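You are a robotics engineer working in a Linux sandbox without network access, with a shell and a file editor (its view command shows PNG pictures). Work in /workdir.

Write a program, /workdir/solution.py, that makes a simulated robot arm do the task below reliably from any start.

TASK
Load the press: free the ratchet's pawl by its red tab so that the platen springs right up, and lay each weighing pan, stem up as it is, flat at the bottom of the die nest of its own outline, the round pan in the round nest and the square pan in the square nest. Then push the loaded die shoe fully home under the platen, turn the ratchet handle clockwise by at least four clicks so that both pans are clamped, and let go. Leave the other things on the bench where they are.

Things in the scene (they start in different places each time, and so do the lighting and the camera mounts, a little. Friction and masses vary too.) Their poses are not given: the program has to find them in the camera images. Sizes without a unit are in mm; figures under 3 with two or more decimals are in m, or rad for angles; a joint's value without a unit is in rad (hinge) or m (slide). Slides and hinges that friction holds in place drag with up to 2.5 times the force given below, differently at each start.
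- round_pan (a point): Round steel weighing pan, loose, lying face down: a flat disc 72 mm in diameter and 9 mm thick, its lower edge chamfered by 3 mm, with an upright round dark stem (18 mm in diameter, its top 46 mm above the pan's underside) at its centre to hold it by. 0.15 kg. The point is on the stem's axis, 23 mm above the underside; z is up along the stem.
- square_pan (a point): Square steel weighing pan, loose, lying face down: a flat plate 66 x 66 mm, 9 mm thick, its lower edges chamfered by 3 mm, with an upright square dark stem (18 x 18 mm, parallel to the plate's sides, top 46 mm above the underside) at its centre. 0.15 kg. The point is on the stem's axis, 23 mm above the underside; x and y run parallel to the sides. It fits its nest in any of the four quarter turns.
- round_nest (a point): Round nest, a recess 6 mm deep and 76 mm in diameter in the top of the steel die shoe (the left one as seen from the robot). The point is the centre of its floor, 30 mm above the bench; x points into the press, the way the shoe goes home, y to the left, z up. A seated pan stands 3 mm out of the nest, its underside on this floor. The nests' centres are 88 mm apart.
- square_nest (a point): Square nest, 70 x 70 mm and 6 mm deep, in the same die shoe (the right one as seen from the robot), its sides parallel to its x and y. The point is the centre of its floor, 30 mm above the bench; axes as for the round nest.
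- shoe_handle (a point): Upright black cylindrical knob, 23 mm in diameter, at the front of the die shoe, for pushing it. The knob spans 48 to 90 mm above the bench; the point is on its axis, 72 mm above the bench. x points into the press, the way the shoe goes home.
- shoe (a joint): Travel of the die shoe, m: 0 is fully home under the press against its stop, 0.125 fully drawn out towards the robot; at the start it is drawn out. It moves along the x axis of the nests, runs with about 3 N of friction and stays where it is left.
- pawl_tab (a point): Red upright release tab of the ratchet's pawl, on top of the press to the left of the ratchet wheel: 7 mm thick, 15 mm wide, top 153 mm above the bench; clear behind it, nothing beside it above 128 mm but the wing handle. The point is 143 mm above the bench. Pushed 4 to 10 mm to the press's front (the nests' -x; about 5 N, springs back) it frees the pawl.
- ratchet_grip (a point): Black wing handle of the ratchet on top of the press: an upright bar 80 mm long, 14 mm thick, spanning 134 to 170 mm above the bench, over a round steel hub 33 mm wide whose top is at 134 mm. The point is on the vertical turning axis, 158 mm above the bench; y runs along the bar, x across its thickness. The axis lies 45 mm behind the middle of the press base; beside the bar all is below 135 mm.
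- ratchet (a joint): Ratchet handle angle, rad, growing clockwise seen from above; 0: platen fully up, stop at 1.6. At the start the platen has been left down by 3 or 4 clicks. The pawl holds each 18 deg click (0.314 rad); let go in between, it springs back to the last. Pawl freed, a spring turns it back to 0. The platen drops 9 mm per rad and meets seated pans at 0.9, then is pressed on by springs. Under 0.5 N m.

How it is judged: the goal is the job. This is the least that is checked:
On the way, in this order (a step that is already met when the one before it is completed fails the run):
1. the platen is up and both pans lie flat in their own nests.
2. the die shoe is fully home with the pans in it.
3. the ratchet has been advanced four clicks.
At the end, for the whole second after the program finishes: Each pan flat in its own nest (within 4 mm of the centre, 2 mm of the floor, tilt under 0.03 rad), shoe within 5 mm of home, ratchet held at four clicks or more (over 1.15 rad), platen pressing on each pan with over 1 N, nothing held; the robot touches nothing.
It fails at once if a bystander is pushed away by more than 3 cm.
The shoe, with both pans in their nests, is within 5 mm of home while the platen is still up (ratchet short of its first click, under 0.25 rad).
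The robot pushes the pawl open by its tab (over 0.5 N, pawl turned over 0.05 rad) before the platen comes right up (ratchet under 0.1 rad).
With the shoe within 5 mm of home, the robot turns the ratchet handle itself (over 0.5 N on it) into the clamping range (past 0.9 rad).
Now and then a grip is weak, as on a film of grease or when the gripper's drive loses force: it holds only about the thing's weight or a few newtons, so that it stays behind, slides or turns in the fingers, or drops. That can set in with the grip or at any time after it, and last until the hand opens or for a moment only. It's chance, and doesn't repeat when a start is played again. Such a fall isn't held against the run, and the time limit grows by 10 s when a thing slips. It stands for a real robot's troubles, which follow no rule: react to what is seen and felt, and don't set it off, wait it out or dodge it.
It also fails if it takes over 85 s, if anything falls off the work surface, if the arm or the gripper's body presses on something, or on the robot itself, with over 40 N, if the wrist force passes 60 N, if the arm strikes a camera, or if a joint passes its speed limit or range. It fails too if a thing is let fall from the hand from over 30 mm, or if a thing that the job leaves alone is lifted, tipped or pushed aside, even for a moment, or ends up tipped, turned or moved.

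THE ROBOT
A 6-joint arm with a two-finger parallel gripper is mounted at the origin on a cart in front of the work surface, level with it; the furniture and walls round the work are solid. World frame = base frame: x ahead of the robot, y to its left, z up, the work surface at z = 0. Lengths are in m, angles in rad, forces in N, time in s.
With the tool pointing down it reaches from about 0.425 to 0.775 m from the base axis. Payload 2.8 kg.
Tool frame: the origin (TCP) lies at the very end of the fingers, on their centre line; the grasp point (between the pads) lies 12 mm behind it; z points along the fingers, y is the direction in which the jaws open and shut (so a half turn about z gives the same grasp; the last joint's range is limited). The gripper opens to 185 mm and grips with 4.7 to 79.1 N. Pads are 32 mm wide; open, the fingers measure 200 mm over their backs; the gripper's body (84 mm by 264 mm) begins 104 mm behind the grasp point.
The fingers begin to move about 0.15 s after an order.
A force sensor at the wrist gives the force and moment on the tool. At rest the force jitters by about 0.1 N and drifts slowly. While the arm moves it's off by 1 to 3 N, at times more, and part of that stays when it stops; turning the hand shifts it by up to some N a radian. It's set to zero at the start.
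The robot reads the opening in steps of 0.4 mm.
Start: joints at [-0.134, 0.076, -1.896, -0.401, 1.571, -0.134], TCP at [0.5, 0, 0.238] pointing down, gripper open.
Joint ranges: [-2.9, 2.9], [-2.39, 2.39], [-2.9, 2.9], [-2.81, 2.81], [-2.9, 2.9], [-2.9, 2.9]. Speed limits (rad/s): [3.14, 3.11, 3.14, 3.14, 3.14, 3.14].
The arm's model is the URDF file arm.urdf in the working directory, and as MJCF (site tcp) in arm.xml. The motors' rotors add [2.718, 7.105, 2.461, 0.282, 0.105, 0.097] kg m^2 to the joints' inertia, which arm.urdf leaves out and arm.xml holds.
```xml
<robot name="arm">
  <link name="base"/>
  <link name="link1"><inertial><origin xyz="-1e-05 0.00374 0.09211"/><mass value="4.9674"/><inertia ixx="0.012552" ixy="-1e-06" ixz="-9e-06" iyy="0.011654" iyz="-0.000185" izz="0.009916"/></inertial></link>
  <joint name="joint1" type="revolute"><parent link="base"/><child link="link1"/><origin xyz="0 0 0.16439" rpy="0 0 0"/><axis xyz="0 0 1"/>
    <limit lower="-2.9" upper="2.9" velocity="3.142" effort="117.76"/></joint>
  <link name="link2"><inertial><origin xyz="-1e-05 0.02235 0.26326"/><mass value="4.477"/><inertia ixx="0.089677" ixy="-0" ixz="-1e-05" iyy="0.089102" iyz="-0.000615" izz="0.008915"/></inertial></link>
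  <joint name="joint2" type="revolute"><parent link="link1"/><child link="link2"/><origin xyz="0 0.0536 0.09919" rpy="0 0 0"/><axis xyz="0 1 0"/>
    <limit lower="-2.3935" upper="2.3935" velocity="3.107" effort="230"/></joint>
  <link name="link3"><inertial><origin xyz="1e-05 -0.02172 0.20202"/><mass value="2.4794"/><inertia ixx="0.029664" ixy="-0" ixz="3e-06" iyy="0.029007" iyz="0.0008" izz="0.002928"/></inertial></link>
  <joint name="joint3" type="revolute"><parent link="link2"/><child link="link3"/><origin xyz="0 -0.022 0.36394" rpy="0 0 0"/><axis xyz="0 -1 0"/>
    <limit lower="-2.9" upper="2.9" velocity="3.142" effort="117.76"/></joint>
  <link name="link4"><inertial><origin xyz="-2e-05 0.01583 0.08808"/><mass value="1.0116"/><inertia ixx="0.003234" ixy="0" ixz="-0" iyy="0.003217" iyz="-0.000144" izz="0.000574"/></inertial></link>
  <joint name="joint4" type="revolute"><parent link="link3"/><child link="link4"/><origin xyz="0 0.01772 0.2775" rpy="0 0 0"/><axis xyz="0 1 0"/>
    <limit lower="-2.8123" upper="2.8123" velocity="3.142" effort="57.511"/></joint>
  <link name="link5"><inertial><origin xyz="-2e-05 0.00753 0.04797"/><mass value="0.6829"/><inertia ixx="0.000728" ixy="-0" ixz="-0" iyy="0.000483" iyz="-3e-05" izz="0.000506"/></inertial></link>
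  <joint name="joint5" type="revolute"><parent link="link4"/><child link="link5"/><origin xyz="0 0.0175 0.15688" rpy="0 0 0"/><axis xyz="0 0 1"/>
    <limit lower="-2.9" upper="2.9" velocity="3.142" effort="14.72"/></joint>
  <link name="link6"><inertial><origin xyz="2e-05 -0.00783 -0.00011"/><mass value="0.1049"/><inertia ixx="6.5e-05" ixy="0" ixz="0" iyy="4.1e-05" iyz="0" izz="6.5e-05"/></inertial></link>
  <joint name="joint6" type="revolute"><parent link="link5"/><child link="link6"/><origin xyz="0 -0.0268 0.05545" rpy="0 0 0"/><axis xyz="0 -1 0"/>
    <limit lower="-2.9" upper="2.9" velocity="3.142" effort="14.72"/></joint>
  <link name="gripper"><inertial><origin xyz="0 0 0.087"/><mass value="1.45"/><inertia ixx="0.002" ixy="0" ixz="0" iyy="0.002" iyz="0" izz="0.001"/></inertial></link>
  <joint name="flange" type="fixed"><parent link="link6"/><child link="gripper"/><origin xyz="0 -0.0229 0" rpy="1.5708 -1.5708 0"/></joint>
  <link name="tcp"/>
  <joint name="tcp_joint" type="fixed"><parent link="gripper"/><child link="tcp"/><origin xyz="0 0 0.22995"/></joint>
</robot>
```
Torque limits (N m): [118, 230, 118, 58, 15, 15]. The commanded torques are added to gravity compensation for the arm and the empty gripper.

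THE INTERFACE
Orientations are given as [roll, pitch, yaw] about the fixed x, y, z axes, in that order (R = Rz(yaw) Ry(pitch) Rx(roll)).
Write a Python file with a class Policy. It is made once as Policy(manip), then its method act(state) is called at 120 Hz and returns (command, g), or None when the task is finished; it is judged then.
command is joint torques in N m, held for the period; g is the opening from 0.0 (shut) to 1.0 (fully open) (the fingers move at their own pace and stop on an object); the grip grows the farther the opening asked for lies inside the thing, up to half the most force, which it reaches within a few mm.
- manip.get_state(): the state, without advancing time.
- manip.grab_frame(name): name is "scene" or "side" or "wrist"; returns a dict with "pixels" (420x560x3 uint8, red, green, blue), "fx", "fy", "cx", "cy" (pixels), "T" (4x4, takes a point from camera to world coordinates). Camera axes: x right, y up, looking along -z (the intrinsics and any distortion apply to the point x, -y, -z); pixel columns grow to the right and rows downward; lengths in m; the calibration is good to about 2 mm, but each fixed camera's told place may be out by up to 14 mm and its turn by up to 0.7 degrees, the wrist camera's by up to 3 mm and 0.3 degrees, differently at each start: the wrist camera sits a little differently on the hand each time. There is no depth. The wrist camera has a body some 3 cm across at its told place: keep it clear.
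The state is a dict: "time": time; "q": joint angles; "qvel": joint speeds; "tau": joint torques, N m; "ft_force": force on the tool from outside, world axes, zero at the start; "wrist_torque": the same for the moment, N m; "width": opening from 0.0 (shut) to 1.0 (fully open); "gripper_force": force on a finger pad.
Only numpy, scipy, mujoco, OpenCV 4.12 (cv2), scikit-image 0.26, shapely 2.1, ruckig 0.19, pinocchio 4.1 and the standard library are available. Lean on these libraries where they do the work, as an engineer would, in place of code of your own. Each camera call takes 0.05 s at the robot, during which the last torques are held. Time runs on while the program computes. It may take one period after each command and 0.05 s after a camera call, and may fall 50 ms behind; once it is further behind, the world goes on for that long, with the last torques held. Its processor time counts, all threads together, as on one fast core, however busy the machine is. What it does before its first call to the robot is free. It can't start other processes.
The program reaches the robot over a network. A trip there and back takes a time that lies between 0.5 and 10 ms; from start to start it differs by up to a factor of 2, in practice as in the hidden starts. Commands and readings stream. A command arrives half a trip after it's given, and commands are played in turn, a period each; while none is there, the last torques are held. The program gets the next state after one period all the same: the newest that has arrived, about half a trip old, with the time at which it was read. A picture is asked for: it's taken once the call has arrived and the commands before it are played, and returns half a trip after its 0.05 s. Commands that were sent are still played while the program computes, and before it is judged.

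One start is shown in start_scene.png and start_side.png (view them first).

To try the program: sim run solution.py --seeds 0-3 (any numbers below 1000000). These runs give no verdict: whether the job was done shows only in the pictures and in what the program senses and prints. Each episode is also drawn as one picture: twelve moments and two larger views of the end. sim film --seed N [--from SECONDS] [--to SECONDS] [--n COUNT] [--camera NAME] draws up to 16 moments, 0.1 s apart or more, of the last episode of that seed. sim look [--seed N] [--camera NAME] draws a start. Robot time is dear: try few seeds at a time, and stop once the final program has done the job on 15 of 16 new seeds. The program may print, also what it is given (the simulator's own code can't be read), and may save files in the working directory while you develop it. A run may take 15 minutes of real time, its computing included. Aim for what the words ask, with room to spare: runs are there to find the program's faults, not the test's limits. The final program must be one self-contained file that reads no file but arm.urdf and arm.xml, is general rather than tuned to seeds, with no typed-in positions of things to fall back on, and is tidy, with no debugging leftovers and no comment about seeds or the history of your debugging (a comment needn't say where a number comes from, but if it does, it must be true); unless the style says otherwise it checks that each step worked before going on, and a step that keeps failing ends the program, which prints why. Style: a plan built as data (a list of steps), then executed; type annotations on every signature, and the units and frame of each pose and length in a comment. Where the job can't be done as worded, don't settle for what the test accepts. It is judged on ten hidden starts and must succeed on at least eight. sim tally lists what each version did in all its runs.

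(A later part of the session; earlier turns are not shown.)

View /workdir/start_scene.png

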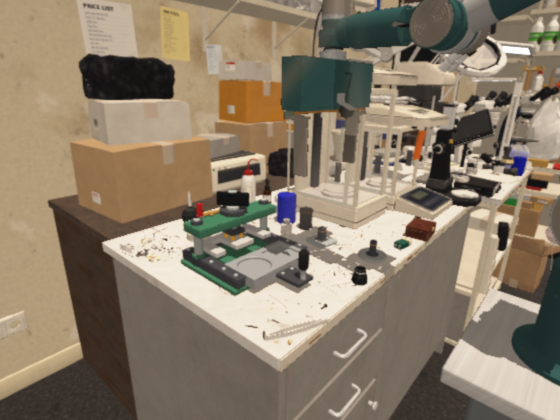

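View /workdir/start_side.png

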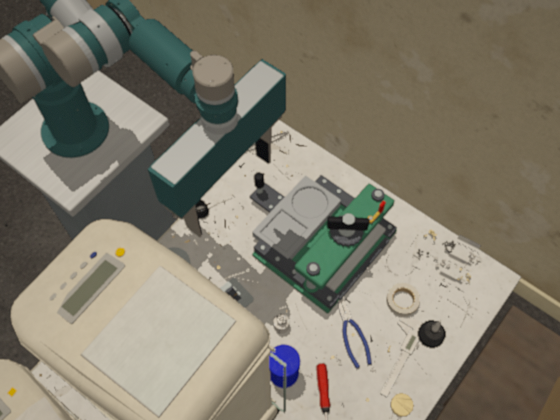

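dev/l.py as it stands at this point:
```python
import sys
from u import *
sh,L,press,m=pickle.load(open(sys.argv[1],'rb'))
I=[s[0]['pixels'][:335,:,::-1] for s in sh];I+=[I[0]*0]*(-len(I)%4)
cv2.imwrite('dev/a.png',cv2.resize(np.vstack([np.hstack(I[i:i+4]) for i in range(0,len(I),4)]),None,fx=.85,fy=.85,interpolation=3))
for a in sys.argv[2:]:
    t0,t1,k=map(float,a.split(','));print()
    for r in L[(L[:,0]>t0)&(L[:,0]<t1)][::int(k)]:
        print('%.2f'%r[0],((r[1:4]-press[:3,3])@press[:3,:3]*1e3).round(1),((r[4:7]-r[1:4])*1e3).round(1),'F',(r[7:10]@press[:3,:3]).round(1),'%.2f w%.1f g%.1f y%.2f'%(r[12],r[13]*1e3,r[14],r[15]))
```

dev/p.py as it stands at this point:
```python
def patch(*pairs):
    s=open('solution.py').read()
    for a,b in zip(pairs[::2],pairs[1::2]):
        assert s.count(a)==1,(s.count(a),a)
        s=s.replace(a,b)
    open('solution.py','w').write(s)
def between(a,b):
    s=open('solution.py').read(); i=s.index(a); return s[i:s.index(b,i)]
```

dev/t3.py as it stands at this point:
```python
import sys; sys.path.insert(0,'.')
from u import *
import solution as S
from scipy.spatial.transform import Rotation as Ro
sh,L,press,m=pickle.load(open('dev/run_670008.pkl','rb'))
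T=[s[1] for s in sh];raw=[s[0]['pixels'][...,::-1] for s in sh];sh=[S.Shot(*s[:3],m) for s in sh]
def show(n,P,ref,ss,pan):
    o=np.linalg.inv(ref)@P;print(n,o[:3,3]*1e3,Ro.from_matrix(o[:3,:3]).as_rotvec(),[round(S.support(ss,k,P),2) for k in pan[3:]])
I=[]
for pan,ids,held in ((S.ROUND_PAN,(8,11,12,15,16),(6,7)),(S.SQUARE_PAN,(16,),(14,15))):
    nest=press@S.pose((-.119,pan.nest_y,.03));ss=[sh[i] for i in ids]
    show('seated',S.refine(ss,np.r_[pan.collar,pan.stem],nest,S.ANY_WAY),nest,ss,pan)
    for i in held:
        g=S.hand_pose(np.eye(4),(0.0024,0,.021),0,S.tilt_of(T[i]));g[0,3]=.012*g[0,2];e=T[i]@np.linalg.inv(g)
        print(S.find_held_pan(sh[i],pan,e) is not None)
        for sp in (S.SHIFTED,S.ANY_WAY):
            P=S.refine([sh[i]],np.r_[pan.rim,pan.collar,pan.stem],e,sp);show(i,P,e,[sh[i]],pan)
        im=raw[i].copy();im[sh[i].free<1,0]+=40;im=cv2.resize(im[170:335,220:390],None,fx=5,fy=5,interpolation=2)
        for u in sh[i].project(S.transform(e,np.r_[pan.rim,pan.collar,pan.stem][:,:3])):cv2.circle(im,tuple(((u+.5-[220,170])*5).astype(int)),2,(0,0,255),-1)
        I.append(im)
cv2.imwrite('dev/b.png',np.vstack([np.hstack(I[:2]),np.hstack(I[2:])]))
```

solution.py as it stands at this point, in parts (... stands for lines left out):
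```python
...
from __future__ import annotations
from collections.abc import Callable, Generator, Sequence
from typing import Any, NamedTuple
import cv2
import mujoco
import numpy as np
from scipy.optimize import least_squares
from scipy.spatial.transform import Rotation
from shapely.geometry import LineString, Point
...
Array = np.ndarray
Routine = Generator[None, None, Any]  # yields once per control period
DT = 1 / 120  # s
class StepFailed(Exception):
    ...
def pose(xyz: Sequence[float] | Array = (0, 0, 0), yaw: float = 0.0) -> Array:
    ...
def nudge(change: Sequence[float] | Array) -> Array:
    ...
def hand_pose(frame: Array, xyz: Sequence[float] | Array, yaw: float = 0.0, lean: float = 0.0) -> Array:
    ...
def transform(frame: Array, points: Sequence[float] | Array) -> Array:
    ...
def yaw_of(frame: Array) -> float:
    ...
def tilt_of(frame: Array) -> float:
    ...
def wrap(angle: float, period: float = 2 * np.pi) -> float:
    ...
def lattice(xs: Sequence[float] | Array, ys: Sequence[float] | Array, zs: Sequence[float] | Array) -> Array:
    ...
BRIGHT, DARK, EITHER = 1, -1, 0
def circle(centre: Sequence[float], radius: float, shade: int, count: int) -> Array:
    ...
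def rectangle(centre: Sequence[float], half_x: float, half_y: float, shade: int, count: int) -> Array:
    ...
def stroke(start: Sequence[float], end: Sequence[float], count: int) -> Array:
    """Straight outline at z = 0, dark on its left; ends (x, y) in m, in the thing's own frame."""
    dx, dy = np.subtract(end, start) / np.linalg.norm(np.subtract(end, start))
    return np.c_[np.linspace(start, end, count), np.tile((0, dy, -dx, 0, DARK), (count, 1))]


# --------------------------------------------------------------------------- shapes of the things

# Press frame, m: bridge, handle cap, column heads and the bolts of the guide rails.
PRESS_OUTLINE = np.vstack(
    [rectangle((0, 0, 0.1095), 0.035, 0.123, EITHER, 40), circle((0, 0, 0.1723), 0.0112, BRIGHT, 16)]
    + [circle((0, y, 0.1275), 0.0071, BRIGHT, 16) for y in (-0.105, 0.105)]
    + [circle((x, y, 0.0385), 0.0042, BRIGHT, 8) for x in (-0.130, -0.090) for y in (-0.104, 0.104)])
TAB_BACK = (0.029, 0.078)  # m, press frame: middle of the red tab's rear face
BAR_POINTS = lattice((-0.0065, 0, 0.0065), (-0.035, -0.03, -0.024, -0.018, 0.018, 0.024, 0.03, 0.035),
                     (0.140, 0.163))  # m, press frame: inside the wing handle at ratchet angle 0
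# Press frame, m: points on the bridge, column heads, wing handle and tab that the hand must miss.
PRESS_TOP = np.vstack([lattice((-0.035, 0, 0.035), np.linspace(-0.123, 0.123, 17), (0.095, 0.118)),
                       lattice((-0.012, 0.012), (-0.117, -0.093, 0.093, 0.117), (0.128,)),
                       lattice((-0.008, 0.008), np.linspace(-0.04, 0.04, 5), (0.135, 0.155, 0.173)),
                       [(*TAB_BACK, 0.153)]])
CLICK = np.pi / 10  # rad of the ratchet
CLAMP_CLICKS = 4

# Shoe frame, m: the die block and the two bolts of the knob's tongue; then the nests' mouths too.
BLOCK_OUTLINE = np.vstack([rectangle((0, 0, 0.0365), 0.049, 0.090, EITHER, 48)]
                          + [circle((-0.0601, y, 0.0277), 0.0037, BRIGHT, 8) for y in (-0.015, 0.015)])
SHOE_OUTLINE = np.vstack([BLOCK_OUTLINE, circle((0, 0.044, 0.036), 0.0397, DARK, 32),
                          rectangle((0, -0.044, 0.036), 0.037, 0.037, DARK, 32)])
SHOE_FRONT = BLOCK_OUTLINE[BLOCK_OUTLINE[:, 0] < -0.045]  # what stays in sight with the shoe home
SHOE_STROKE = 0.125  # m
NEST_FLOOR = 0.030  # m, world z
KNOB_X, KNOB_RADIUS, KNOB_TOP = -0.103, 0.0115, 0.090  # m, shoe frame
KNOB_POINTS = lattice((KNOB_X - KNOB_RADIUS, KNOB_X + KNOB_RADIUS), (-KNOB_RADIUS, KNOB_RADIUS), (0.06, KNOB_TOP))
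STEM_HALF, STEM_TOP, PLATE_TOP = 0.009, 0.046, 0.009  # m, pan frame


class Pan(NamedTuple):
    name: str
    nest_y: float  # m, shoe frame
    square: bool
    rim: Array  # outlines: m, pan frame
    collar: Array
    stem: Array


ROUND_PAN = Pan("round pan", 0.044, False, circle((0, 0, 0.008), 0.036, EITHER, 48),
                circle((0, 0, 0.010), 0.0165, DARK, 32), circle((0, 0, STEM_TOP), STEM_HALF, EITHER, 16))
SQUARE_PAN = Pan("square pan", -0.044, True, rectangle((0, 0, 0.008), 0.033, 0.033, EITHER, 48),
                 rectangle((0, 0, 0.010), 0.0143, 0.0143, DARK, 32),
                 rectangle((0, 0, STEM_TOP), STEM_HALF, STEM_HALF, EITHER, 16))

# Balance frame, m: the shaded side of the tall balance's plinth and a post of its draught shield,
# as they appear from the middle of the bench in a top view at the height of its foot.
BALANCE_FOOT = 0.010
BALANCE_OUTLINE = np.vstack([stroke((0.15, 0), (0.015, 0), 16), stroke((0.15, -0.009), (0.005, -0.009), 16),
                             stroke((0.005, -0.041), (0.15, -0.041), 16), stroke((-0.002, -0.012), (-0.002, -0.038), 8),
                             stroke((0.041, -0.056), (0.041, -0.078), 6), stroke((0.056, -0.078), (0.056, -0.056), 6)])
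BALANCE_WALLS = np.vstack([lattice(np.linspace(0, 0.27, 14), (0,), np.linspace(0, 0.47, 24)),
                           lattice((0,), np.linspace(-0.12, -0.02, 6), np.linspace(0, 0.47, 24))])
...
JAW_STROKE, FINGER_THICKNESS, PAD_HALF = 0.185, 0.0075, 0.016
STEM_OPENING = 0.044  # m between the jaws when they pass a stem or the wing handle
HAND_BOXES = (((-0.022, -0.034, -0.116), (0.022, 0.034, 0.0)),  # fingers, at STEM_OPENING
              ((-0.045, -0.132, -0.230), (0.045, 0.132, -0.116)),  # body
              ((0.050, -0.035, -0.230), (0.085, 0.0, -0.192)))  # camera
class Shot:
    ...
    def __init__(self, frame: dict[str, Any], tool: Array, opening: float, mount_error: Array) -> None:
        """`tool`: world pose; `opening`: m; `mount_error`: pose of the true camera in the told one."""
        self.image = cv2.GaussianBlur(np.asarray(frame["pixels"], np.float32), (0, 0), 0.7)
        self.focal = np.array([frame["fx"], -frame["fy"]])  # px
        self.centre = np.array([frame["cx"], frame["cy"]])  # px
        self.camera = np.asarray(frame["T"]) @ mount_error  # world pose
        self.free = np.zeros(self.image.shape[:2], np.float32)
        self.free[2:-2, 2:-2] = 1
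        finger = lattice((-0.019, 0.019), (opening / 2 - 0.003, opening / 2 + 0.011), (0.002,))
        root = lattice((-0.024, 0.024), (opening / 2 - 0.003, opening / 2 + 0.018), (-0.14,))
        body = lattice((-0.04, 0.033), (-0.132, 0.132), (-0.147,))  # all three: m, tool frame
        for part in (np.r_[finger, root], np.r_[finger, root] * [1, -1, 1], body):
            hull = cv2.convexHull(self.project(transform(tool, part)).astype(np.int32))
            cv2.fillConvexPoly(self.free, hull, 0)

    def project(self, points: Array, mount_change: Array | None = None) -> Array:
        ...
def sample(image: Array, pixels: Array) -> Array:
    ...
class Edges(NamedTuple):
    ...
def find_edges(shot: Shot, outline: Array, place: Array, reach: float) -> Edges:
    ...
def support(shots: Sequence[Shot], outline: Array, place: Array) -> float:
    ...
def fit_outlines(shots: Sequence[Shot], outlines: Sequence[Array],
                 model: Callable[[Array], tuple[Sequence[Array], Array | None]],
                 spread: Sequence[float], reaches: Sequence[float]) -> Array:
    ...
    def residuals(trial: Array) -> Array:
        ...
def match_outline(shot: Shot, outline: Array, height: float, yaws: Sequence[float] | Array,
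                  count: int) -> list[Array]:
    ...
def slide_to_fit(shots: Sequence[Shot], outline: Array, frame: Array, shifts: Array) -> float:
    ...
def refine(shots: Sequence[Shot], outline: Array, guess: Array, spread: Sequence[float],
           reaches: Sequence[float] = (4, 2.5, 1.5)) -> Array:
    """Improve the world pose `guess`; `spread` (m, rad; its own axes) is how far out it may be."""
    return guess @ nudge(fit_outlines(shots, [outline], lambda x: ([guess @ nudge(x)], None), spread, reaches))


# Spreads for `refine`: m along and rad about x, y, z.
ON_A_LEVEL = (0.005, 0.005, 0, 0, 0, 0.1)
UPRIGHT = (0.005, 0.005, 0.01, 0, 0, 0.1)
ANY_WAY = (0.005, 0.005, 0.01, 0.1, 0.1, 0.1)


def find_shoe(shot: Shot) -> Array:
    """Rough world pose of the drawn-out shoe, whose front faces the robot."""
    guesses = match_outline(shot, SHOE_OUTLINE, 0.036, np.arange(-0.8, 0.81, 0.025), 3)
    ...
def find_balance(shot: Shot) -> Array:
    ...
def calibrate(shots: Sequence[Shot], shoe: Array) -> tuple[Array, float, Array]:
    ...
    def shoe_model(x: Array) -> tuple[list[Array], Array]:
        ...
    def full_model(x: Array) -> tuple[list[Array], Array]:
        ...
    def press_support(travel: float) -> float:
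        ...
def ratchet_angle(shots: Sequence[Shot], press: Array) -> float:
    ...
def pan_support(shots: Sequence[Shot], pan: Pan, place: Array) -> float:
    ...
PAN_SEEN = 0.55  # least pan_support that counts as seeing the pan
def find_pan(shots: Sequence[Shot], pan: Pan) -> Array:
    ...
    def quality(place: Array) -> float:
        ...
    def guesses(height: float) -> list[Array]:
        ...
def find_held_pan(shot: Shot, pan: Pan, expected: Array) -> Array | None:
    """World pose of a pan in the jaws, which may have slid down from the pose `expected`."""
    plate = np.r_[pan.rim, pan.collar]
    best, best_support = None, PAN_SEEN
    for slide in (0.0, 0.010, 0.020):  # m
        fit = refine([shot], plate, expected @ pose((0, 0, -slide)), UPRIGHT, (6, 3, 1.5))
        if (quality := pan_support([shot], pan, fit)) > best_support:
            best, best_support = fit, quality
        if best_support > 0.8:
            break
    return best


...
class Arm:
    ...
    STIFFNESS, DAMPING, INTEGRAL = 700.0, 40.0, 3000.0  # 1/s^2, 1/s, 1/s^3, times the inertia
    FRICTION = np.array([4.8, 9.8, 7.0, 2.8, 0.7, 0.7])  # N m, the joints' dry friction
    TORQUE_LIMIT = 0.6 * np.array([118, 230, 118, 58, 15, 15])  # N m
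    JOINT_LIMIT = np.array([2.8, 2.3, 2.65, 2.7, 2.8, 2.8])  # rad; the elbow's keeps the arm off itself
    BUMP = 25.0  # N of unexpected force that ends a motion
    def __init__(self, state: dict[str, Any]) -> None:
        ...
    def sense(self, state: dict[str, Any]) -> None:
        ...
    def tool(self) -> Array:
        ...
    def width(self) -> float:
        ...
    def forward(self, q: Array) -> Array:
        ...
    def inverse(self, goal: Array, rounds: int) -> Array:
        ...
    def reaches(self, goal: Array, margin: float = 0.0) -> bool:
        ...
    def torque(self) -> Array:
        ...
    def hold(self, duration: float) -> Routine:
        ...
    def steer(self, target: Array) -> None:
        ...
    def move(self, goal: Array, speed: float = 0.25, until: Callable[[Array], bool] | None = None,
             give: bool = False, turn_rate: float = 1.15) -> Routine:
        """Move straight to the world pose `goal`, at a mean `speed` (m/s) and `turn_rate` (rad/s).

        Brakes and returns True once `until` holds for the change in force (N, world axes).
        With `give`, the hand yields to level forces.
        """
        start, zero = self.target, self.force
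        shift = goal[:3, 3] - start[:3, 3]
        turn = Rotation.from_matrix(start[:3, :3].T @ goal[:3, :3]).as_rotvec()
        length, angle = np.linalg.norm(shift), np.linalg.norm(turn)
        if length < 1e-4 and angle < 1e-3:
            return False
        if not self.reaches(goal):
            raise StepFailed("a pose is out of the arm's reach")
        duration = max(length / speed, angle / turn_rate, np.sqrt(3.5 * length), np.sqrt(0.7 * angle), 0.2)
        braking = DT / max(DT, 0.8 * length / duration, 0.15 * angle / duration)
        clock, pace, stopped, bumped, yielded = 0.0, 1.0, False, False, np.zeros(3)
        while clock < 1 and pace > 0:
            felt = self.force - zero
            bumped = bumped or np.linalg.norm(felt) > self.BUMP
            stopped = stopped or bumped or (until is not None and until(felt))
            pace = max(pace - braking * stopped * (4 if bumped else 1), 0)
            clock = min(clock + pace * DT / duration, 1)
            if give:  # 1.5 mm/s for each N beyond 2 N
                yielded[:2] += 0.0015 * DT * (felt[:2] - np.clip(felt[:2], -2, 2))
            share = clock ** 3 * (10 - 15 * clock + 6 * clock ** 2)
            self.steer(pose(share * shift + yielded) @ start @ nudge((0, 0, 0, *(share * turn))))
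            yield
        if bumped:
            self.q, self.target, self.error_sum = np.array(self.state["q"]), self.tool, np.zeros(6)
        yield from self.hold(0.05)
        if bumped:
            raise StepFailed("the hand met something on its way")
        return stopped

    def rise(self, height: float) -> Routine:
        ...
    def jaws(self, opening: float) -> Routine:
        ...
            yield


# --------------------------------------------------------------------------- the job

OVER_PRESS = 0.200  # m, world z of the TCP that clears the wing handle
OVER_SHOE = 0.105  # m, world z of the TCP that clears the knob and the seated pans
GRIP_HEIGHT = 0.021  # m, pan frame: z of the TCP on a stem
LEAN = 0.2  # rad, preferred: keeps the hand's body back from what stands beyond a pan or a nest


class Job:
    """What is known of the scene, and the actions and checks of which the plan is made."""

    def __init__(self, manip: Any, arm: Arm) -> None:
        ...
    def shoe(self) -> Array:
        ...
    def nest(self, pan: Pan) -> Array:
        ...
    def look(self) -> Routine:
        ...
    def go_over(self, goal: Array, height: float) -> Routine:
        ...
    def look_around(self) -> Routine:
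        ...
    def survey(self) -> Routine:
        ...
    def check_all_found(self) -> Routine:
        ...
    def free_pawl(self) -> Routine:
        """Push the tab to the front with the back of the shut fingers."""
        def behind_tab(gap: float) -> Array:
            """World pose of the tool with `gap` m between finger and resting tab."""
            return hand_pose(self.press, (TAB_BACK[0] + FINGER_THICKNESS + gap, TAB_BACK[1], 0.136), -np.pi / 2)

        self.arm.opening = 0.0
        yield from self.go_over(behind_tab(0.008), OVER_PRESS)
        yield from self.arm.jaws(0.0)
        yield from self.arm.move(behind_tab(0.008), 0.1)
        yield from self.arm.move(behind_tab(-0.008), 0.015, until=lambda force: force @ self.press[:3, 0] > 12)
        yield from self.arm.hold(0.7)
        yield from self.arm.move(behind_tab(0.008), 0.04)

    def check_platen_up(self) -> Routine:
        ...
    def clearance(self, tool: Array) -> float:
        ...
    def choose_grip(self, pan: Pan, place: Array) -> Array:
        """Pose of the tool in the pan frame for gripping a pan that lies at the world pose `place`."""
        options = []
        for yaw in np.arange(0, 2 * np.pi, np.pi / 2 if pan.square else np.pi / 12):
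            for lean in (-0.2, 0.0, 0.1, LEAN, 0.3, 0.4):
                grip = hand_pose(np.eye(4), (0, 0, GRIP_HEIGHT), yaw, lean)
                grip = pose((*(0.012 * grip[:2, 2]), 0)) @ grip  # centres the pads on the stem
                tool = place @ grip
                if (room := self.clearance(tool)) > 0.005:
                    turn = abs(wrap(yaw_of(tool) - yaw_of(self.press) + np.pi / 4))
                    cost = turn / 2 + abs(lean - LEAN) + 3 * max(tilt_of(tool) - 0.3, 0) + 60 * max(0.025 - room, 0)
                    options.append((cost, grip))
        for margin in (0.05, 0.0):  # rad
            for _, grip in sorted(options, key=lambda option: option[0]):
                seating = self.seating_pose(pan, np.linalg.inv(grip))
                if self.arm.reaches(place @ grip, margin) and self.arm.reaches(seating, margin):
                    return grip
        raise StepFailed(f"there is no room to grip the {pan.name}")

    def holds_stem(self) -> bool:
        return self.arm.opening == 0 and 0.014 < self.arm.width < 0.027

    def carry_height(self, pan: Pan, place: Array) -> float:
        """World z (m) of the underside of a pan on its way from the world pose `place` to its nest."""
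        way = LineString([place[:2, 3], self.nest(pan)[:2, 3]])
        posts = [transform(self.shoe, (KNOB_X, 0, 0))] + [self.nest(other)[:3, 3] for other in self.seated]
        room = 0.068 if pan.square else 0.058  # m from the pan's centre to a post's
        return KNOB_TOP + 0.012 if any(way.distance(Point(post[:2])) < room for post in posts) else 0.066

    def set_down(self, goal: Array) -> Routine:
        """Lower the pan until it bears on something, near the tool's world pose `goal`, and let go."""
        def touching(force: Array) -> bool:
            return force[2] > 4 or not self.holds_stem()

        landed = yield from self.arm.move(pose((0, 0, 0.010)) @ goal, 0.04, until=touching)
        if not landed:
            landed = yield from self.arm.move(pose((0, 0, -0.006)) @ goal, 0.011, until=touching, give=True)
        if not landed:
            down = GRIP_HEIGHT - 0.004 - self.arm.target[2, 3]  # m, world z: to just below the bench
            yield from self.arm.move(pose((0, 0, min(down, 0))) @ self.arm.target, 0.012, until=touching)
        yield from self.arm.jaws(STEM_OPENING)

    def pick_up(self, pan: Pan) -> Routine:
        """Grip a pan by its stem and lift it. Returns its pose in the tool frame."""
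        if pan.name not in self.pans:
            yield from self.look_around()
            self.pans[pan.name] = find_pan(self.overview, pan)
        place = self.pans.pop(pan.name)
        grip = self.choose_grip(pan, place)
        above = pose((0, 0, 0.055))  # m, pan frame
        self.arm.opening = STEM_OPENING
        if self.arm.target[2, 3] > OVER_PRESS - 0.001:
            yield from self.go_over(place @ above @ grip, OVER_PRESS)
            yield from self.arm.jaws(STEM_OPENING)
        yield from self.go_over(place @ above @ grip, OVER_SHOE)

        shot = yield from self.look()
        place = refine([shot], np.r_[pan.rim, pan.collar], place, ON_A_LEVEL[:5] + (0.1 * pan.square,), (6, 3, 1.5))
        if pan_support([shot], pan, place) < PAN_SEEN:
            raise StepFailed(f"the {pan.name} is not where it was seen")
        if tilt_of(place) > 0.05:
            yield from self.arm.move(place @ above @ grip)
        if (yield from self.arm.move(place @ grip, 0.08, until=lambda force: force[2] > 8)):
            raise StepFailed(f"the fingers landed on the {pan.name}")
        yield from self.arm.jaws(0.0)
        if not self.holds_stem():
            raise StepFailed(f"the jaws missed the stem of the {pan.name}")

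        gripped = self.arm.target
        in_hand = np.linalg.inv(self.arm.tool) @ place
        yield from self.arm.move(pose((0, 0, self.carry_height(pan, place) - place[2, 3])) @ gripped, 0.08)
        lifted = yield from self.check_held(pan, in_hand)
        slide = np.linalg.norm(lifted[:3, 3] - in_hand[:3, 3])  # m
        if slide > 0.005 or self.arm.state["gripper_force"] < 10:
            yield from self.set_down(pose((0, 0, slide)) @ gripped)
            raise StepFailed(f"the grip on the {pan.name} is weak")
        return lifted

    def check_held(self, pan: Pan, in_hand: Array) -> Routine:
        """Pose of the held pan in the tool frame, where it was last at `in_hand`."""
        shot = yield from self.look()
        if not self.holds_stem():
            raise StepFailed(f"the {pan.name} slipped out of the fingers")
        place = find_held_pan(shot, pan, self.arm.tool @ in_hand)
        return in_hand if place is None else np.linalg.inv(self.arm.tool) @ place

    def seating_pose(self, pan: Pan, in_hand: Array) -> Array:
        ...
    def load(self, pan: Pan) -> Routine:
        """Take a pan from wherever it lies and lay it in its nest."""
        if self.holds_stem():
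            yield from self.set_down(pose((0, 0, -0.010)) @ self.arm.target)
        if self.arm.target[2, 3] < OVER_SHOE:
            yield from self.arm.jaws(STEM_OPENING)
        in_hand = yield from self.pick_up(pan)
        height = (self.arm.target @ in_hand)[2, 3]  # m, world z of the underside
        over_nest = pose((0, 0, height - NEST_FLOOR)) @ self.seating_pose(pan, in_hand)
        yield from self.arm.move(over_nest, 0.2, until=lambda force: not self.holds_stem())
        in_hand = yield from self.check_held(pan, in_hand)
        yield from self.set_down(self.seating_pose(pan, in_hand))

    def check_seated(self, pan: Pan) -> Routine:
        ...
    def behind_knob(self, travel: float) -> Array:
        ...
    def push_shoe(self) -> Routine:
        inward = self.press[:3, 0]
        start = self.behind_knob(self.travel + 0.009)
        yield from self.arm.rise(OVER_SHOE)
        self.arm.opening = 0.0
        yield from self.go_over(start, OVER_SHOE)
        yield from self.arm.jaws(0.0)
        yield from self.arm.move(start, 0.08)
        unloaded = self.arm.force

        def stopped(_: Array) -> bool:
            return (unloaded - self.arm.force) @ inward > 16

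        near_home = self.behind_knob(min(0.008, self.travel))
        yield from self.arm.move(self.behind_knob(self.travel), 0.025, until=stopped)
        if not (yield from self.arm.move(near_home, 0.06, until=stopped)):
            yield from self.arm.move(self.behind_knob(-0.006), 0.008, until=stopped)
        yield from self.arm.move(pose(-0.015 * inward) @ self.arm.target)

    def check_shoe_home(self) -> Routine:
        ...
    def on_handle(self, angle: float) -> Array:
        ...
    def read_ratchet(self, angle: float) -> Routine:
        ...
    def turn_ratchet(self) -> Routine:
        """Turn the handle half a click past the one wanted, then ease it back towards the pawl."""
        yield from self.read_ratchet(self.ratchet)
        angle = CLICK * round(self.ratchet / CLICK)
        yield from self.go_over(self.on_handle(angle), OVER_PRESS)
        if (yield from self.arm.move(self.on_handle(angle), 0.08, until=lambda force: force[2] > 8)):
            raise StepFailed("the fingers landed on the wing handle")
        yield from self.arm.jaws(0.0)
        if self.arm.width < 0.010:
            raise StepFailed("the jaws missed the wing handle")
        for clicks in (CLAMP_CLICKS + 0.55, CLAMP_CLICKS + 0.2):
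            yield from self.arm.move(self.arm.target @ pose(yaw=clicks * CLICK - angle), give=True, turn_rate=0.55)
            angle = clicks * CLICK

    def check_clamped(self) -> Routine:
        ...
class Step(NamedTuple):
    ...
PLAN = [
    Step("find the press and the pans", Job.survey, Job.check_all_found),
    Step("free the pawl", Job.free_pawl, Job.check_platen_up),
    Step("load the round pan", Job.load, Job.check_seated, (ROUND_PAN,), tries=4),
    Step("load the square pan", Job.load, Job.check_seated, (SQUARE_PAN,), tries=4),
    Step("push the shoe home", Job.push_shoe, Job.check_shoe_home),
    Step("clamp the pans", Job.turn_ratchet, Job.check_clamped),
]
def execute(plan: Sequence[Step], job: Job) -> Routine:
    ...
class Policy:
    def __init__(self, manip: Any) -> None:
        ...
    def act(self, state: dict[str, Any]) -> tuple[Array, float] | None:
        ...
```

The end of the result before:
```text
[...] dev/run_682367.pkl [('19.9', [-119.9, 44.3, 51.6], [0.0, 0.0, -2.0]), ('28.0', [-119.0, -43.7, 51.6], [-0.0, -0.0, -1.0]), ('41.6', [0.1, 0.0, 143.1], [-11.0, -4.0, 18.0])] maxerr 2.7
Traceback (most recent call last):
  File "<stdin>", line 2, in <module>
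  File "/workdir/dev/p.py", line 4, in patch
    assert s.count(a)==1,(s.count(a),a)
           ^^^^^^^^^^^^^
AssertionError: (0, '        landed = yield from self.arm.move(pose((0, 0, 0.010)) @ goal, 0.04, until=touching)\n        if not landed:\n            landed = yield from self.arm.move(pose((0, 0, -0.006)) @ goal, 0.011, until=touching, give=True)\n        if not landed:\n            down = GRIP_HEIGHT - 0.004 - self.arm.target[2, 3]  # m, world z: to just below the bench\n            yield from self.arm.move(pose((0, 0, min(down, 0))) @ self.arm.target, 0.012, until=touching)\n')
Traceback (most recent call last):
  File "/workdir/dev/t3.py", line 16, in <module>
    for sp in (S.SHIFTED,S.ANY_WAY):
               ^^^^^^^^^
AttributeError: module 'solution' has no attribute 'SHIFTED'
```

```bash
cd /workdir; python dev/l.py dev/run_670008.pkl 16.93,17.1,1; python dev/l.py dev/run_677159.pkl 17.4,17.75,2 19.3,20.1,3
```

View /workdir/dev/a.png

```text

16.93 [-116.6   44.1   87. ] [ 0.  -0.2 -0. ] F [ 0.1 -0.  -1.8] 0.01 w17.2 g39.5 y-0.14
16.94 [-116.6   44.1   87. ] [ 0.  -0.2 -0. ] F [-0.2 -0.  -1.9] 0.00 w17.2 g39.5 y-0.14
16.95 [-116.6   44.1   87. ] [ 0.  -0.2 -0. ] F [ 0.1  0.  -1.8] -0.01 w17.2 g39.6 y-0.14
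16.96 [-116.6   44.1   87. ] [ 0.  -0.2 -0.1] F [-0.1  0.1 -1.9] -0.01 w17.2 g39.5 y-0.14
16.97 [-116.6   44.1   87. ] [ 0.  -0.2 -0.1] F [-0.1 -0.3 -1.8] -0.00 w17.5 g29.6 y-0.14
16.98 [-116.6   44.1   87. ] [ 0.  -0.2 -0.1] F [-0.3 -0.1 -1.1] -0.01 w17.5 g24.0 y-0.14
16.98 [-116.6   44.1   86.9] [ 0.  -0.2 -0.2] F [ 0.5  0.2 -0.1] 0.00 w17.5 g20.7 y-0.14
16.99 [-116.6   44.1   86.8] [ 0.1 -0.2 -0.1] F [0.5 0.  0.1] 0.01 w17.5 g18.8 y-0.14
17.00 [-116.7   44.1   86.6] [ 0.1 -0.2 -0.1] F [ 0.2 -0.  -0.2] -0.00 w17.5 g17.5 y-0.14
17.01 [-116.8   44.1   86.4] [ 0.2 -0.2  0.1] F [ 0.2 -0.6 -0.8] -0.00 w17.5 g16.6 y-0.14
17.02 [-116.8   44.    86.1] [ 0.3 -0.1  0.2] F [-0.3 -0.2 -1.2] -0.02 w17.5 g16.0 y-0.14
17.02 [-116.9   44.    85.8] [ 0.3 -0.1  0.2] F [-0.4 -0.1 -0.7] 0.00 w17.5 g15.7 y-0.14
17.03 [-116.9   44.    85.6] [ 0.3 -0.1  0.3] F [-0.  -0.1 -0. ] -0.00 w17.5 g15.4 y-0.14
17.04 [-116.9   44.    85.3] [ 0.4 -0.1  0.3] F [ 0.1 -0.5 -0.1] -0.00 w17.5 g15.2 y-0.14
17.05 [-116.9   44.    85. ] [ 0.4 -0.1  0.4] F [ 0.3 -0.5 -0.9] -0.02 w17.5 g15.1 y-0.14
17.06 [-116.9   44.    84.7] [ 0.4 -0.1  0.4] F [ 0.3 -0.4 -0.8] 0.01 w17.5 g15.0 y-0.14
17.07 [-117.    44.    84.3] [ 0.4 -0.1  0.4] F [-0.1 -0.3 -1.7] 0.03 w17.2 g39.8 y-0.14
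17.07 [-117.   44.   84.] [ 0.4 -0.1  0.5] F [ 0.6 -0.4 -0.7] 0.00 w17.2 g39.6 y-0.14
17.08 [-117.    44.    83.6] [ 0.5 -0.1  0.5] F [ 0.4 -0.2 -0.1] 0.00 w17.2 g39.6 y-0.14
17.09 [-117.    43.9   83.1] [ 0.5 -0.1  0.6] F [ 0.2 -0.2 -0.8] -0.01 w17.2 g39.6 y-0.14

17.41 [-222.2 -278.3   87.2] [-0.3 -0.5 -0.2] F [-0.4  0.2 -0. ] -0.02 w17.2 g39.5 y-0.69
17.43 [-220.9 -274.3   87.1] [-0.3 -0.5 -0.1] F [-0.1 -1.1 -0.7] 0.00 w17.2 g39.5 y-0.68
17.44 [-219.6 -270.2   87.1] [-0.3 -0.6 -0.1] F [-0.7 -0.5 -0.1] -0.02 w17.5 g29.6 y-0.67
17.46 [-218.2 -266.    87.1] [-0.3 -0.6 -0.1] F [-0.8 -0.8 -0.8] -0.01 w17.5 g20.6 y-0.66
17.48 [-216.8 -261.6   87.1] [-0.3 -0.7 -0.1] F [ 0.3 -0.9 -2. ] -0.02 w17.5 g17.3 y-0.66
17.49 [-215.3 -257.1   87.1] [-0.2 -0.7 -0.1] F [-0.7 -1.   0.2] -0.02 w17.5 g15.9 y-0.65
17.51 [-213.8 -252.5   87.1] [-0.2 -0.8 -0.1] F [-0.2 -1.9 -0.1] -0.01 w17.5 g15.2 y-0.64
17.52 [-212.2 -247.8   87.1] [-0.2 -0.8 -0.1] F [-0.2 -1.9  0.5] -0.03 w17.5 g14.9 y-0.63
17.54 [-210.6 -242.9   87.1] [-0.3 -0.9 -0.1] F [-0.6 -1.  -0.2] -0.00 w17.5 g14.8 y-0.62
17.56 [-208.9 -237.9   87.1] [-0.3 -1.  -0.1] F [-1.5 -1.6  0.7] -0.02 w17.5 g14.7 y-0.61
17.57 [-207.3 -232.8   87.1] [-0.3 -1.  -0.1] F [-2.  -2.3 -0.3] -0.01 w17.5 g14.7 y-0.60
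17.59 [-205.5 -227.7   87.1] [-0.3 -1.1 -0.1] F [-0.6 -2.2 -0.3] -0.02 w17.5 g14.6 y-0.59
17.61 [-203.8 -222.4   87.1] [-0.2 -1.1 -0.1] F [-2.  -1.2 -1.4] -0.01 w17.5 g14.6 y-0.58
17.62 [-202.1 -217.    87.1] [-0.2 -1.2 -0. ] F [-1.1 -1.6 -1.2] -0.02 w17.5 g14.6 y-0.57
17.64 [-200.3 -211.5   87. ] [-0.2 -1.3 -0. ] F [-1.7 -1.  -1.1] 0.00 w17.5 g14.6 y-0.56
17.66 [-198.5 -206.1   87. ] [-0.2 -1.2 -0. ] F [-2.  -1.7 -2.4] -0.02 w17.5 g14.6 y-0.55
17.68 [-196.6 -200.6   87. ] [-0.1 -1.1 -0. ] F [-1.7 -1.3 -3.5] -0.01 w17.5 g14.6 y-0.54
17.69 [-194.8 -195.2   87. ] [-0.1 -1.  -0. ] F [-1.1 -0.9 -3.7] -0.00 w17.5 g14.6 y-0.53
17.71 [-192.9 -189.6   87. ] [-0.1 -0.9 -0. ] F [ 0.2 -0.9 -4. ] -0.01 w17.5 g14.6 y-0.52
17.73 [-191.  -184.    87.1] [-0.  -0.8 -0. ] F [ 0.5 -0.9 -2.1] -0.03 w17.5 g14.6 y-0.51
17.74 [-189.1 -178.3   87. ] [-0.  -0.7 -0. ] F [ 1.7  0.2 -4.7] -0.01 w17.5 g14.6 y-0.49

19.31 [-114.7   43.6   79.4] [0.4 0.4 0.4] F [ 0.6 -0.2 -0.9] -0.00 w17.2 g39.6 y-0.06
19.33 [-114.7   43.6   77.7] [0.3 0.4 0.4] F [-0.3 -0.4 -1.7] -0.01 w17.2 g39.5 y-0.06
19.36 [-114.7   43.7   75.9] [0.3 0.4 0.4] F [ 0.4  0.7 -1.2] -0.00 w17.2 g39.5 y-0.06
19.38 [-114.6   43.7   74.1] [0.3 0.4 0.4] F [ 0.5 -0.5 -1. ] -0.01 w17.2 g39.5 y-0.06
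19.41 [-114.6   43.7   72.2] [0.3 0.4 0.4] F [-0.4 -0.3 -1.1] -0.00 w17.2 g39.5 y-0.06
19.43 [-114.6   43.7   70.4] [0.2 0.4 0.4] F [ 0.4 -0.6 -0.9] 0.00 w17.2 g39.5 y-0.06
19.46 [-114.5   43.7   68.7] [0.2 0.4 0.3] F [ 0.5  0.2 -1.5] 0.02 w17.2 g39.6 y-0.06
19.48 [-114.5   43.7   67.1] [0.1 0.4 0.3] F [ 0.3  0.3 -2.3] -0.00 w17.2 g39.6 y-0.06
19.51 [-114.5   43.8   65.7] [0.1 0.3 0.3] F [-0.1 -0.3 -2.6] -0.01 w17.2 g39.6 y-0.06
19.53 [-114.5   44.    64.4] [0.1 0.1 0.2] F [ 0.4  0.1 -2.5] -0.00 w17.2 g39.6 y-0.06
19.56 [-114.5   44.    63.4] [0.1 0.1 0.2] F [ 0.2 -0.1 -2.3] 0.01 w17.2 g39.5 y-0.06
19.58 [-114.5   44.    62.5] [0.1 0.1 0.2] F [-0.  -0.1 -2.2] -0.00 w17.2 g39.5 y-0.06
19.61 [-114.4   44.    62. ] [0.  0.1 0.1] F [-1.3 -0.2  1.4] -0.03 w17.2 g39.5 y-0.06
19.63 [-114.    44.2   62. ] [-0.4 -0.  -0.3] F [0.1 0.6 0.3] 0.02 w17.2 g39.6 y-0.06
19.66 [-113.8   44.2   62. ] [-0.6 -0.1 -0.5] F [-0.2  0.1  2.6] -0.02 w17.2 g39.5 y-0.06
19.68 [-113.7   44.2   62. ] [-0.6 -0.1 -0.6] F [-0.1  0.1  1.9] -0.00 w17.2 g39.6 y-0.06
19.71 [-113.7   44.2   62. ] [-0.7 -0.1 -0.7] F [-0.  -0.2  1.3] -0.03 w17.2 g39.6 y-0.06
19.73 [-113.7   44.2   62. ] [-0.6 -0.1 -0.7] F [-0.3 -0.2  1.6] -0.01 w17.2 g39.6 y-0.06
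19.76 [-113.7   44.2   62. ] [-0.6 -0.1 -0.7] F [-0.3 -0.3  1.3] -0.01 w17.2 g39.6 y-0.06
19.78 [-113.7   44.2   62. ] [-0.6 -0.1 -0.7] F [ 0.  -0.4  1.2] -0.00 w17.2 g39.6 y-0.06
19.81 [-113.7   44.2   62. ] [-0.6 -0.1 -0.7] F [-0.1 -0.2  1.5] -0.02 w17.2 g39.6 y-0.06
19.83 [-113.7   44.2   62. ] [-0.6 -0.1 -0.7] F [-0.2 -0.3  1.3] -0.01 w17.2 g39.6 y-0.06
19.86 [-113.7   44.2   62. ] [-0.6 -0.1 -0.7] F [-0.2 -0.4  1.5] -0.01 w17.2 g39.6 y-0.06
19.88 [-113.7   44.2   62. ] [-0.6 -0.1 -0.7] F [ 0.1 -0.3  1.3] -0.01 w17.2 g39.6 y-0.06
19.91 [-113.7   44.3   62. ] [-0.7 -0.1 -0.8] F [-0.7 -0.5  4.5] -0.01 w17.2 g39.6 y-0.06
19.93 [-113.7   44.3   61.9] [-0.7 -0.1 -0.8] F [-1.8 -0.9 10.9] -0.01 w17.2 g39.6 y-0.06
19.96 [-113.7   44.3   61.9] [-0.7 -0.1 -0.8] F [-1.7 -0.7 10.5] -0.03 w17.2 g39.6 y-0.06
19.98 [-113.7   44.3   61.9] [-0.7 -0.1 -0.8] F [-1.5 -0.6 10.5] -0.02 w17.2 g39.6 y-0.06
20.01 [-113.7   44.3   61.9] [-0.7 -0.1 -0.8] F [-1.8 -0.9 10.5] -0.03 w17.2 g39.6 y-0.06
20.03 [-113.7   44.3   61.9] [-0.7 -0.1 -0.8] F [-1.5 -0.6 10.6] -0.04 w17.2 g39.6 y-0.06
20.06 [-113.7   44.3   61.9] [-0.7 -0.1 -0.8] F [-1.4 -0.6 10.3] -0.01 w17.2 g39.6 y-0.06
20.08 [-113.7   44.3   61.9] [-0.7 -0.1 -0.8] F [-1.2 -0.8 10.5] -0.02 w17.2 g39.6 y-0.06
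```

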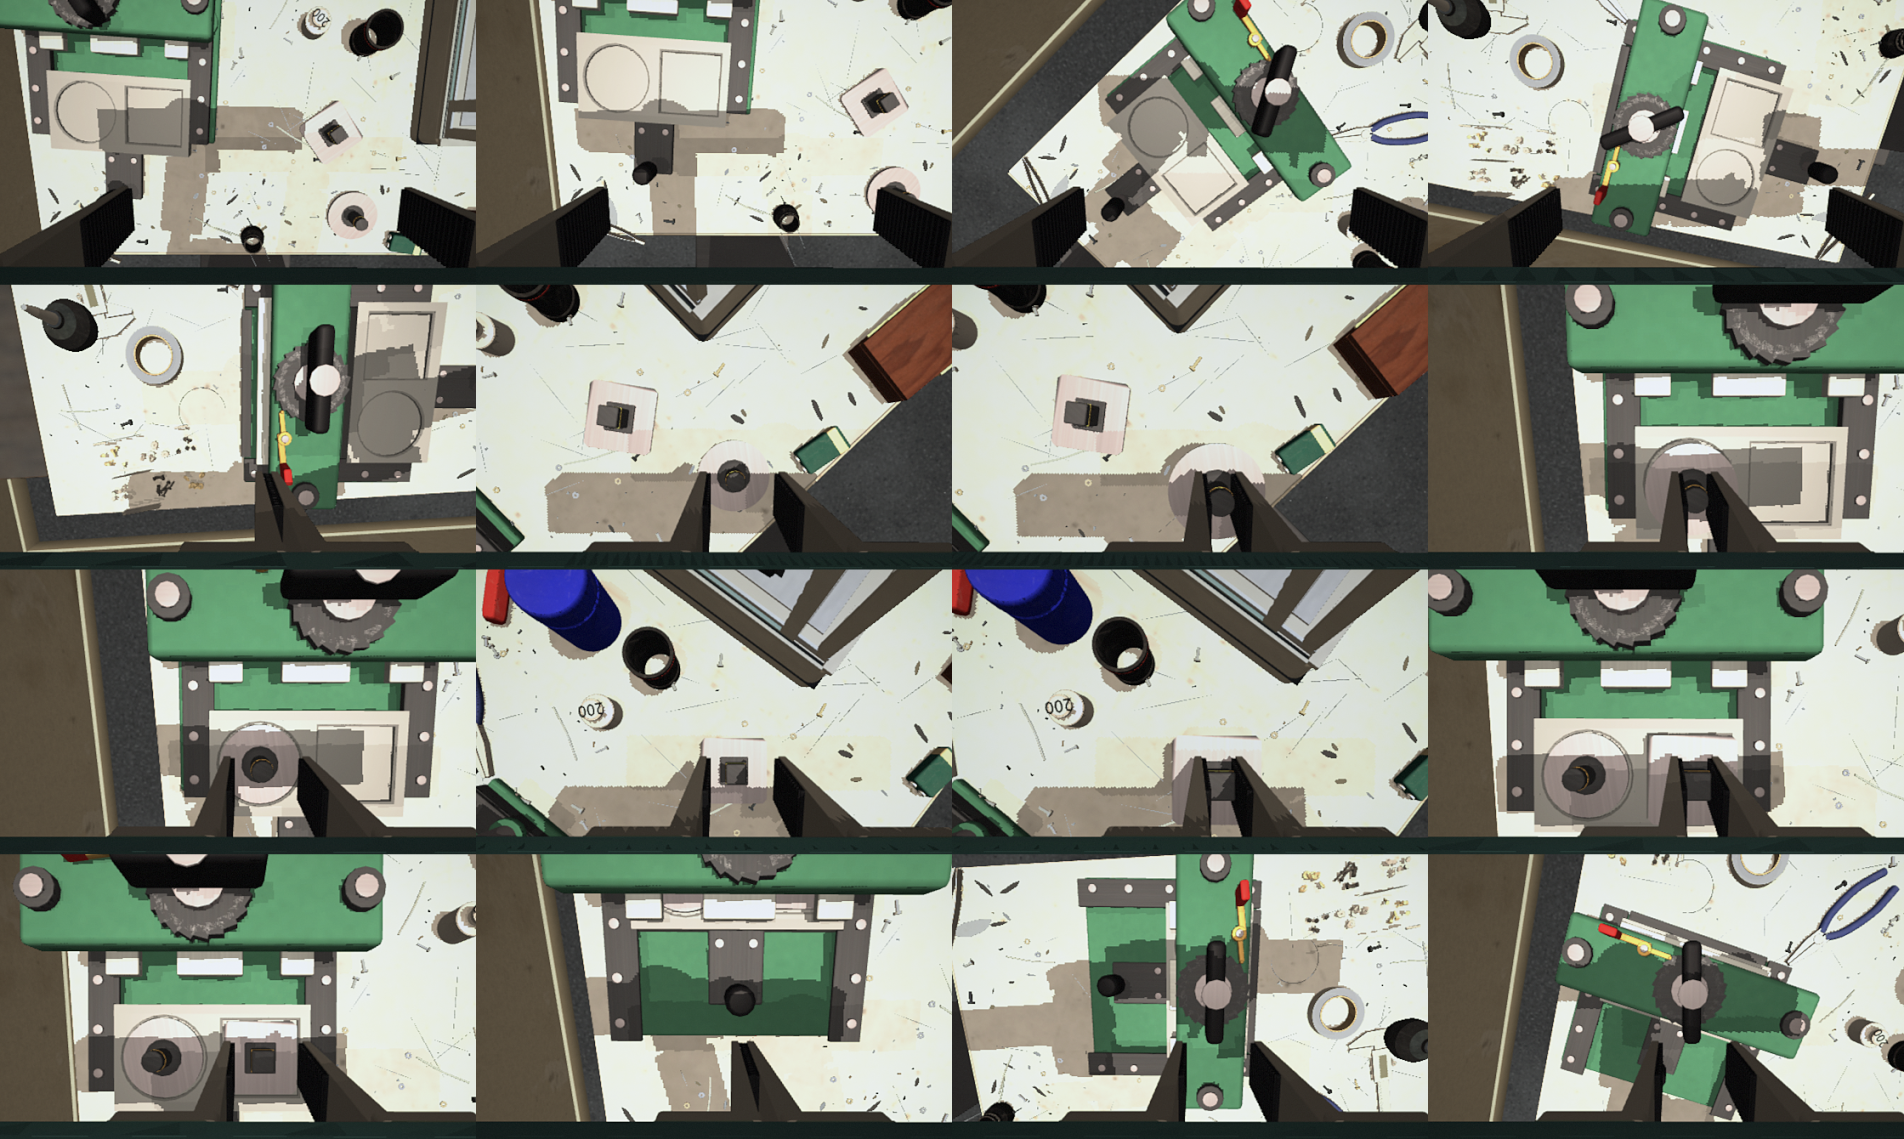

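```bash
cd /workdir; set -e; PYTHONPATH=dev python - <<'E'
from p import *
patch(between('        landed = yield from self.arm.move(pose((0, 0, 0.010))','        yield from self.arm.jaws(STEM_OPENING)\n\n    def pick_up'),'''        below_bench = min(TIP_HEIGHT - goal[2, 3], 0) - 0.006
        for above, speed in ((0.009, 0.027), (-0.006, 0.011), (below_bench, 0.012)):  # m over the goal, m/s
            stage = pose((0, 0, above)) @ goal
            if stage[2, 3] < self.arm.target[2, 3] and (yield from self.arm.move(stage, speed, until=touching)):
                break
''',
'''        def touching(force: Array) -> bool:
            return force[2] > 4 or not self.holds_stem()
''','''        hanging = self.arm.force[2]  # N, world z

        def touching(_: Array) -> bool:
            return self.arm.force[2] - hanging > 4.5 or not self.holds_stem()
''',
between('        finger = lattice','        body = lattice'),'''        finger = lattice((-0.017, 0.017), (opening / 2 - 0.001, opening / 2 + 0.0095), (0.001,))
        root = lattice((-0.019, 0.019), (opening / 2 - 0.0005, opening / 2 + 0.015), (-0.14,))
''',
'0.033, 0.033, EITHER','0.0334, 0.0334, EITHER',
'UPRIGHT = (0.005, 0.005, 0.01, 0, 0, 0.1)','SHIFTED = (0.005, 0.005, 0.01, 0, 0, 0)',
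between('    best, best_support = None','\n\n# -----'),'''    fits = [refine([shot], plate, expected @ pose((0, 0, -slide)), SHIFTED, (4, 2.5, 1.5))
            for slide in (0.0, 0.011, 0.022)]  # m
    best = max(fits, key=lambda fit: support([shot], plate, fit) - 5 * np.linalg.norm((fit - expected)[:3, 3]))
    return best if support([shot], plate, best) > PAN_SEEN else None
''',
'''             give: bool = False, turn_rate''','''             unloaded: Array | None = None, turn_rate''',
'''        With `give`, the hand yields to level forces.''','''        Given the force reading when `unloaded` (N, world axes), the hand yields to loads on it.''',
between('            if give:','            share ='),'''            if unloaded is not None:  # 0.5 mm/s for each N beyond 3 N
                load = self.force - unloaded
                yielded += 0.0005 * DT * (load - np.clip(load, -3, 3))
''',
'''        yield from self.arm.jaws(0.0)
        if self.arm.width < 0.010:''','''        unloaded = self.arm.force
        yield from self.arm.jaws(0.0)
        if self.arm.width < 0.010:''',
'''            yield from self.arm.move(self.arm.target @ pose(yaw=clicks * CLICK - angle), give=True, turn_rate=0.55)
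''','''            turned = self.arm.target @ pose(yaw=clicks * CLICK - angle)
            if (yield from self.arm.move(turned, until=lambda force: self.arm.width > 0.019,
                                         unloaded=unloaded, turn_rate=0.55)):
                raise StepFailed("the wing handle forced the jaws apart")
''',
'''    def carry_height(''','''    def holds_firmly(self) -> bool:
        return self.holds_stem() and self.arm.state["gripper_force"] > FIRM_GRIP

    def carry_height(''',
between('''        if not self.holds_stem():
            raise StepFailed(f"the jaws missed''','    def check_held'),'''        self.pans[pan.name] = place
        if not self.holds_firmly():
            raise StepFailed(f"the jaws have no firm hold of the {pan.name}")

        gripped = self.arm.target
        in_hand = np.linalg.inv(self.arm.tool) @ place
        raised = pose((0, 0, self.carry_height(pan, place) - place[2, 3])) @ gripped
        slide = 0.0  # m, in the jaws
        if not (yield from self.arm.move(raised, 0.08, until=lambda force: not self.holds_firmly())):
            lifted = yield from self.check_held(pan, in_hand)
            slide = np.linalg.norm(lifted[:3, 3] - in_hand[:3, 3])
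            if slide < 0.007 and self.holds_firmly():
                del self.pans[pan.name]
                return lifted
        yield from self.set_down(pose((0, 0, slide)) @ gripped)
        raise StepFailed(f"the grip on the {pan.name} gave way")

''',
'''        yield from self.set_down(self.seating_pose(pan, in_hand))
''','''        seating = self.seating_pose(pan, in_hand)
        yield from self.go_over(seating, max(self.arm.target[2, 3], seating[2, 3] + 0.012))
        yield from self.set_down(seating)
''',
'GRIP_HEIGHT = 0.021  # m, pan frame: z of the TCP on a stem','TIP_HEIGHT = 0.0145  # m, pan frame: z of the fingers\' lowest corner on a stem\nFIRM_GRIP = 30.0  # N on a pad, of about 40 when the jaws are ordered shut',
'(0, 0, GRIP_HEIGHT), yaw, lean)','(0, 0, TIP_HEIGHT + PAD_HALF * abs(np.sin(lean))), yaw, lean)',
'LEAN, 0.3, 0.4)','LEAN, 0.3, 0.4, 0.55)',
'if (room := self.clearance(tool)) > 0.005:','if tilt_of(tool) < 0.6 and (room := self.clearance(tool)) > 0.005:',
'''                if self.arm.reaches(place @ grip, margin) and self.arm.reaches(seating, margin):''','''                if self.clearance(seating) > 0.005 and all(self.arm.reaches(tool, margin)
                                                           for tool in (place @ grip, seating)):''',
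'''# body
''','''# body
              ((-0.050, -0.050, -0.350), (0.050, 0.050, -0.230)),  # wrist
''',
'else 0.066','else 0.075',
'''        if self.arm.target[2, 3] < OVER_SHOE:
            yield from self.arm.jaws(STEM_OPENING)
        in_hand''','''        if self.arm.target[2, 3] < OVER_PRESS - 0.001:
            yield from self.arm.jaws(STEM_OPENING)
        in_hand''')
E
python dev/t3.py; OMP_NUM_THREADS=1 python dev/t2.py | tail -n +17
cat > dev/inj.py <<'E'

_sd = Job.set_down; _ld = Job.load; _done = set()
def _load(self, pan):
    self.cur = pan; return _ld(self, pan)
def _set(self, goal):
    pan = self.cur
    if pan.name not in _done and np.linalg.norm((goal - self.nest(pan))[:2, 3]) < .02:
        _done.add(pan.name); dx, dy, yaw = INJ[pan.square]
        goal = self.nest(pan) @ pose((dx, dy, .008), yaw) @ np.linalg.inv(self.nest(pan)) @ goal
        yield from self.go_over(goal, self.arm.target[2, 3])
    yield from _sd(self, goal)
Job.set_down = _set
PLAN[2] = PLAN[2]._replace(action=_load); PLAN[3] = PLAN[3]._replace(action=_load)
E
(cat solution.py dev/tail.py dev/inj.py; echo "INJ=[(0,-.170,-.5),(-.008,-.014,.45)]") > dev/dbg_inj.py; sim run dev/dbg_inj.py --seeds 9
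```

```text
seated [-0.0328  0.3261  0.1048] [0.0233 0.0059 0.0023] [0.96, 0.88, 0.85]
True
6 [0.028  0.0066 0.9381] [-0.  0. -0.] [1.0, 0.39, 0.78]
6 [-0.1155 -0.0755  1.1305] [-0.0104  0.0076 -0.0031] [1.0, 0.39, 0.78]
True
7 [0.1372 0.1223 1.4316] [-0.  0.  0.] [1.0, 0.47, 0.78]
7 [ 0.0966 -0.0524  1.7641] [-0.033   0.0035  0.0375] [1.0, 0.55, 0.47]
seated [ 0.333   0.5013 -1.5978] [0.0155 0.0016 0.0014] [0.82, 0.97, 1.0]
True
14 [-0.4682 -0.2256 -1.6218] [ 0. -0.  0.] [1.0, 0.39, 0.31]
14 [-0.663  -0.1716  0.2566] [0.0198 0.0245 0.0104] [1.0, 0.39, 0.47]
True
15 [-0.5697 -0.3302 -2.5804] [0. 0. 0.] [0.77, 0.39, 0.62]
15 [-0.3311 -0.3859 -0.9337] [-0.0429 -0.0017  0.017 ] [0.93, 0.39, 0.47]
[ 0.5646 -0.119 ] True [ 0.0318  0.0072  0.0142  0.0616  0.0486 -2.018  -2.3013 -2.4896  0.2    -1.5067]
[ 0.5638 -0.1042] True [ 0.0078  0.0141  0.021   0.0584  0.0286 -1.9834 -2.0722 -2.4524  0.     -1.0433]
[ 0.5611 -0.1296] False [ 0.0305  0.0257  0.0064  0.0616  0.0404 -2.0676 -2.1742 -2.4982  0.2    -1.2815]
[[ 0.0078  0.0072  0.0064  0.0383  0.0175 -2.5999 -2.4327 -2.5595  0.     -2.1318]
 [ 0.0244  0.0228  0.0213  0.0568  0.0255 -2.5915 -2.2953 -2.529   0.     -1.7683]
 [ 0.0548  0.0298  0.0428  0.0616  0.0482 -2.4083 -2.163  -2.4527  0.2    -0.9056]
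 [ 0.0904  0.0562  0.0616  0.0659  0.0642 -2.0109 -1.9818 -2.374   0.3    -0.3572]
 [ 0.1052  0.0633  0.063   0.0659  0.0704 -1.8769 -1.814  -2.3149  0.55   -0.0471]]
seed 9: ran (85.62 s, 2.71 s of it while the program computed)
  peaks (forces smoothed over 0.04 s; joint_speed as a share of its limit): {'wrist_N': 25.4, 'joint_speed': 0.72}
  printed:
      5.8 s  find the press and the pans: done, shoe 122.9 mm out, ratchet at 1.25 rad
     10.6 s  free the pawl: done, ratchet at 0.00 rad
     22.5 s  load the round pan: failed, the round pan does not lie in its nest
     34.0 s  load the round pan: done, 0.4 mm off centre
     38.5 s  load the square pan: failed, the grip on the square pan gave way
     45.3 s  load the square pan: failed, the grip on the square pan gave way
     54.2 s  load the square pan: failed, the square pan does not lie in its nest
     65.7 s  load the square pan: done, 0.9 mm off centre
     70.6 s  push the shoe home: failed, the hand met something on its way
     76.6 s  push the shoe home: done, shoe -0.1 mm out
    dev/run_679702.pkl
seed 9 drawn, picture: /workdir/pics/film_5_9.png
1 run
```

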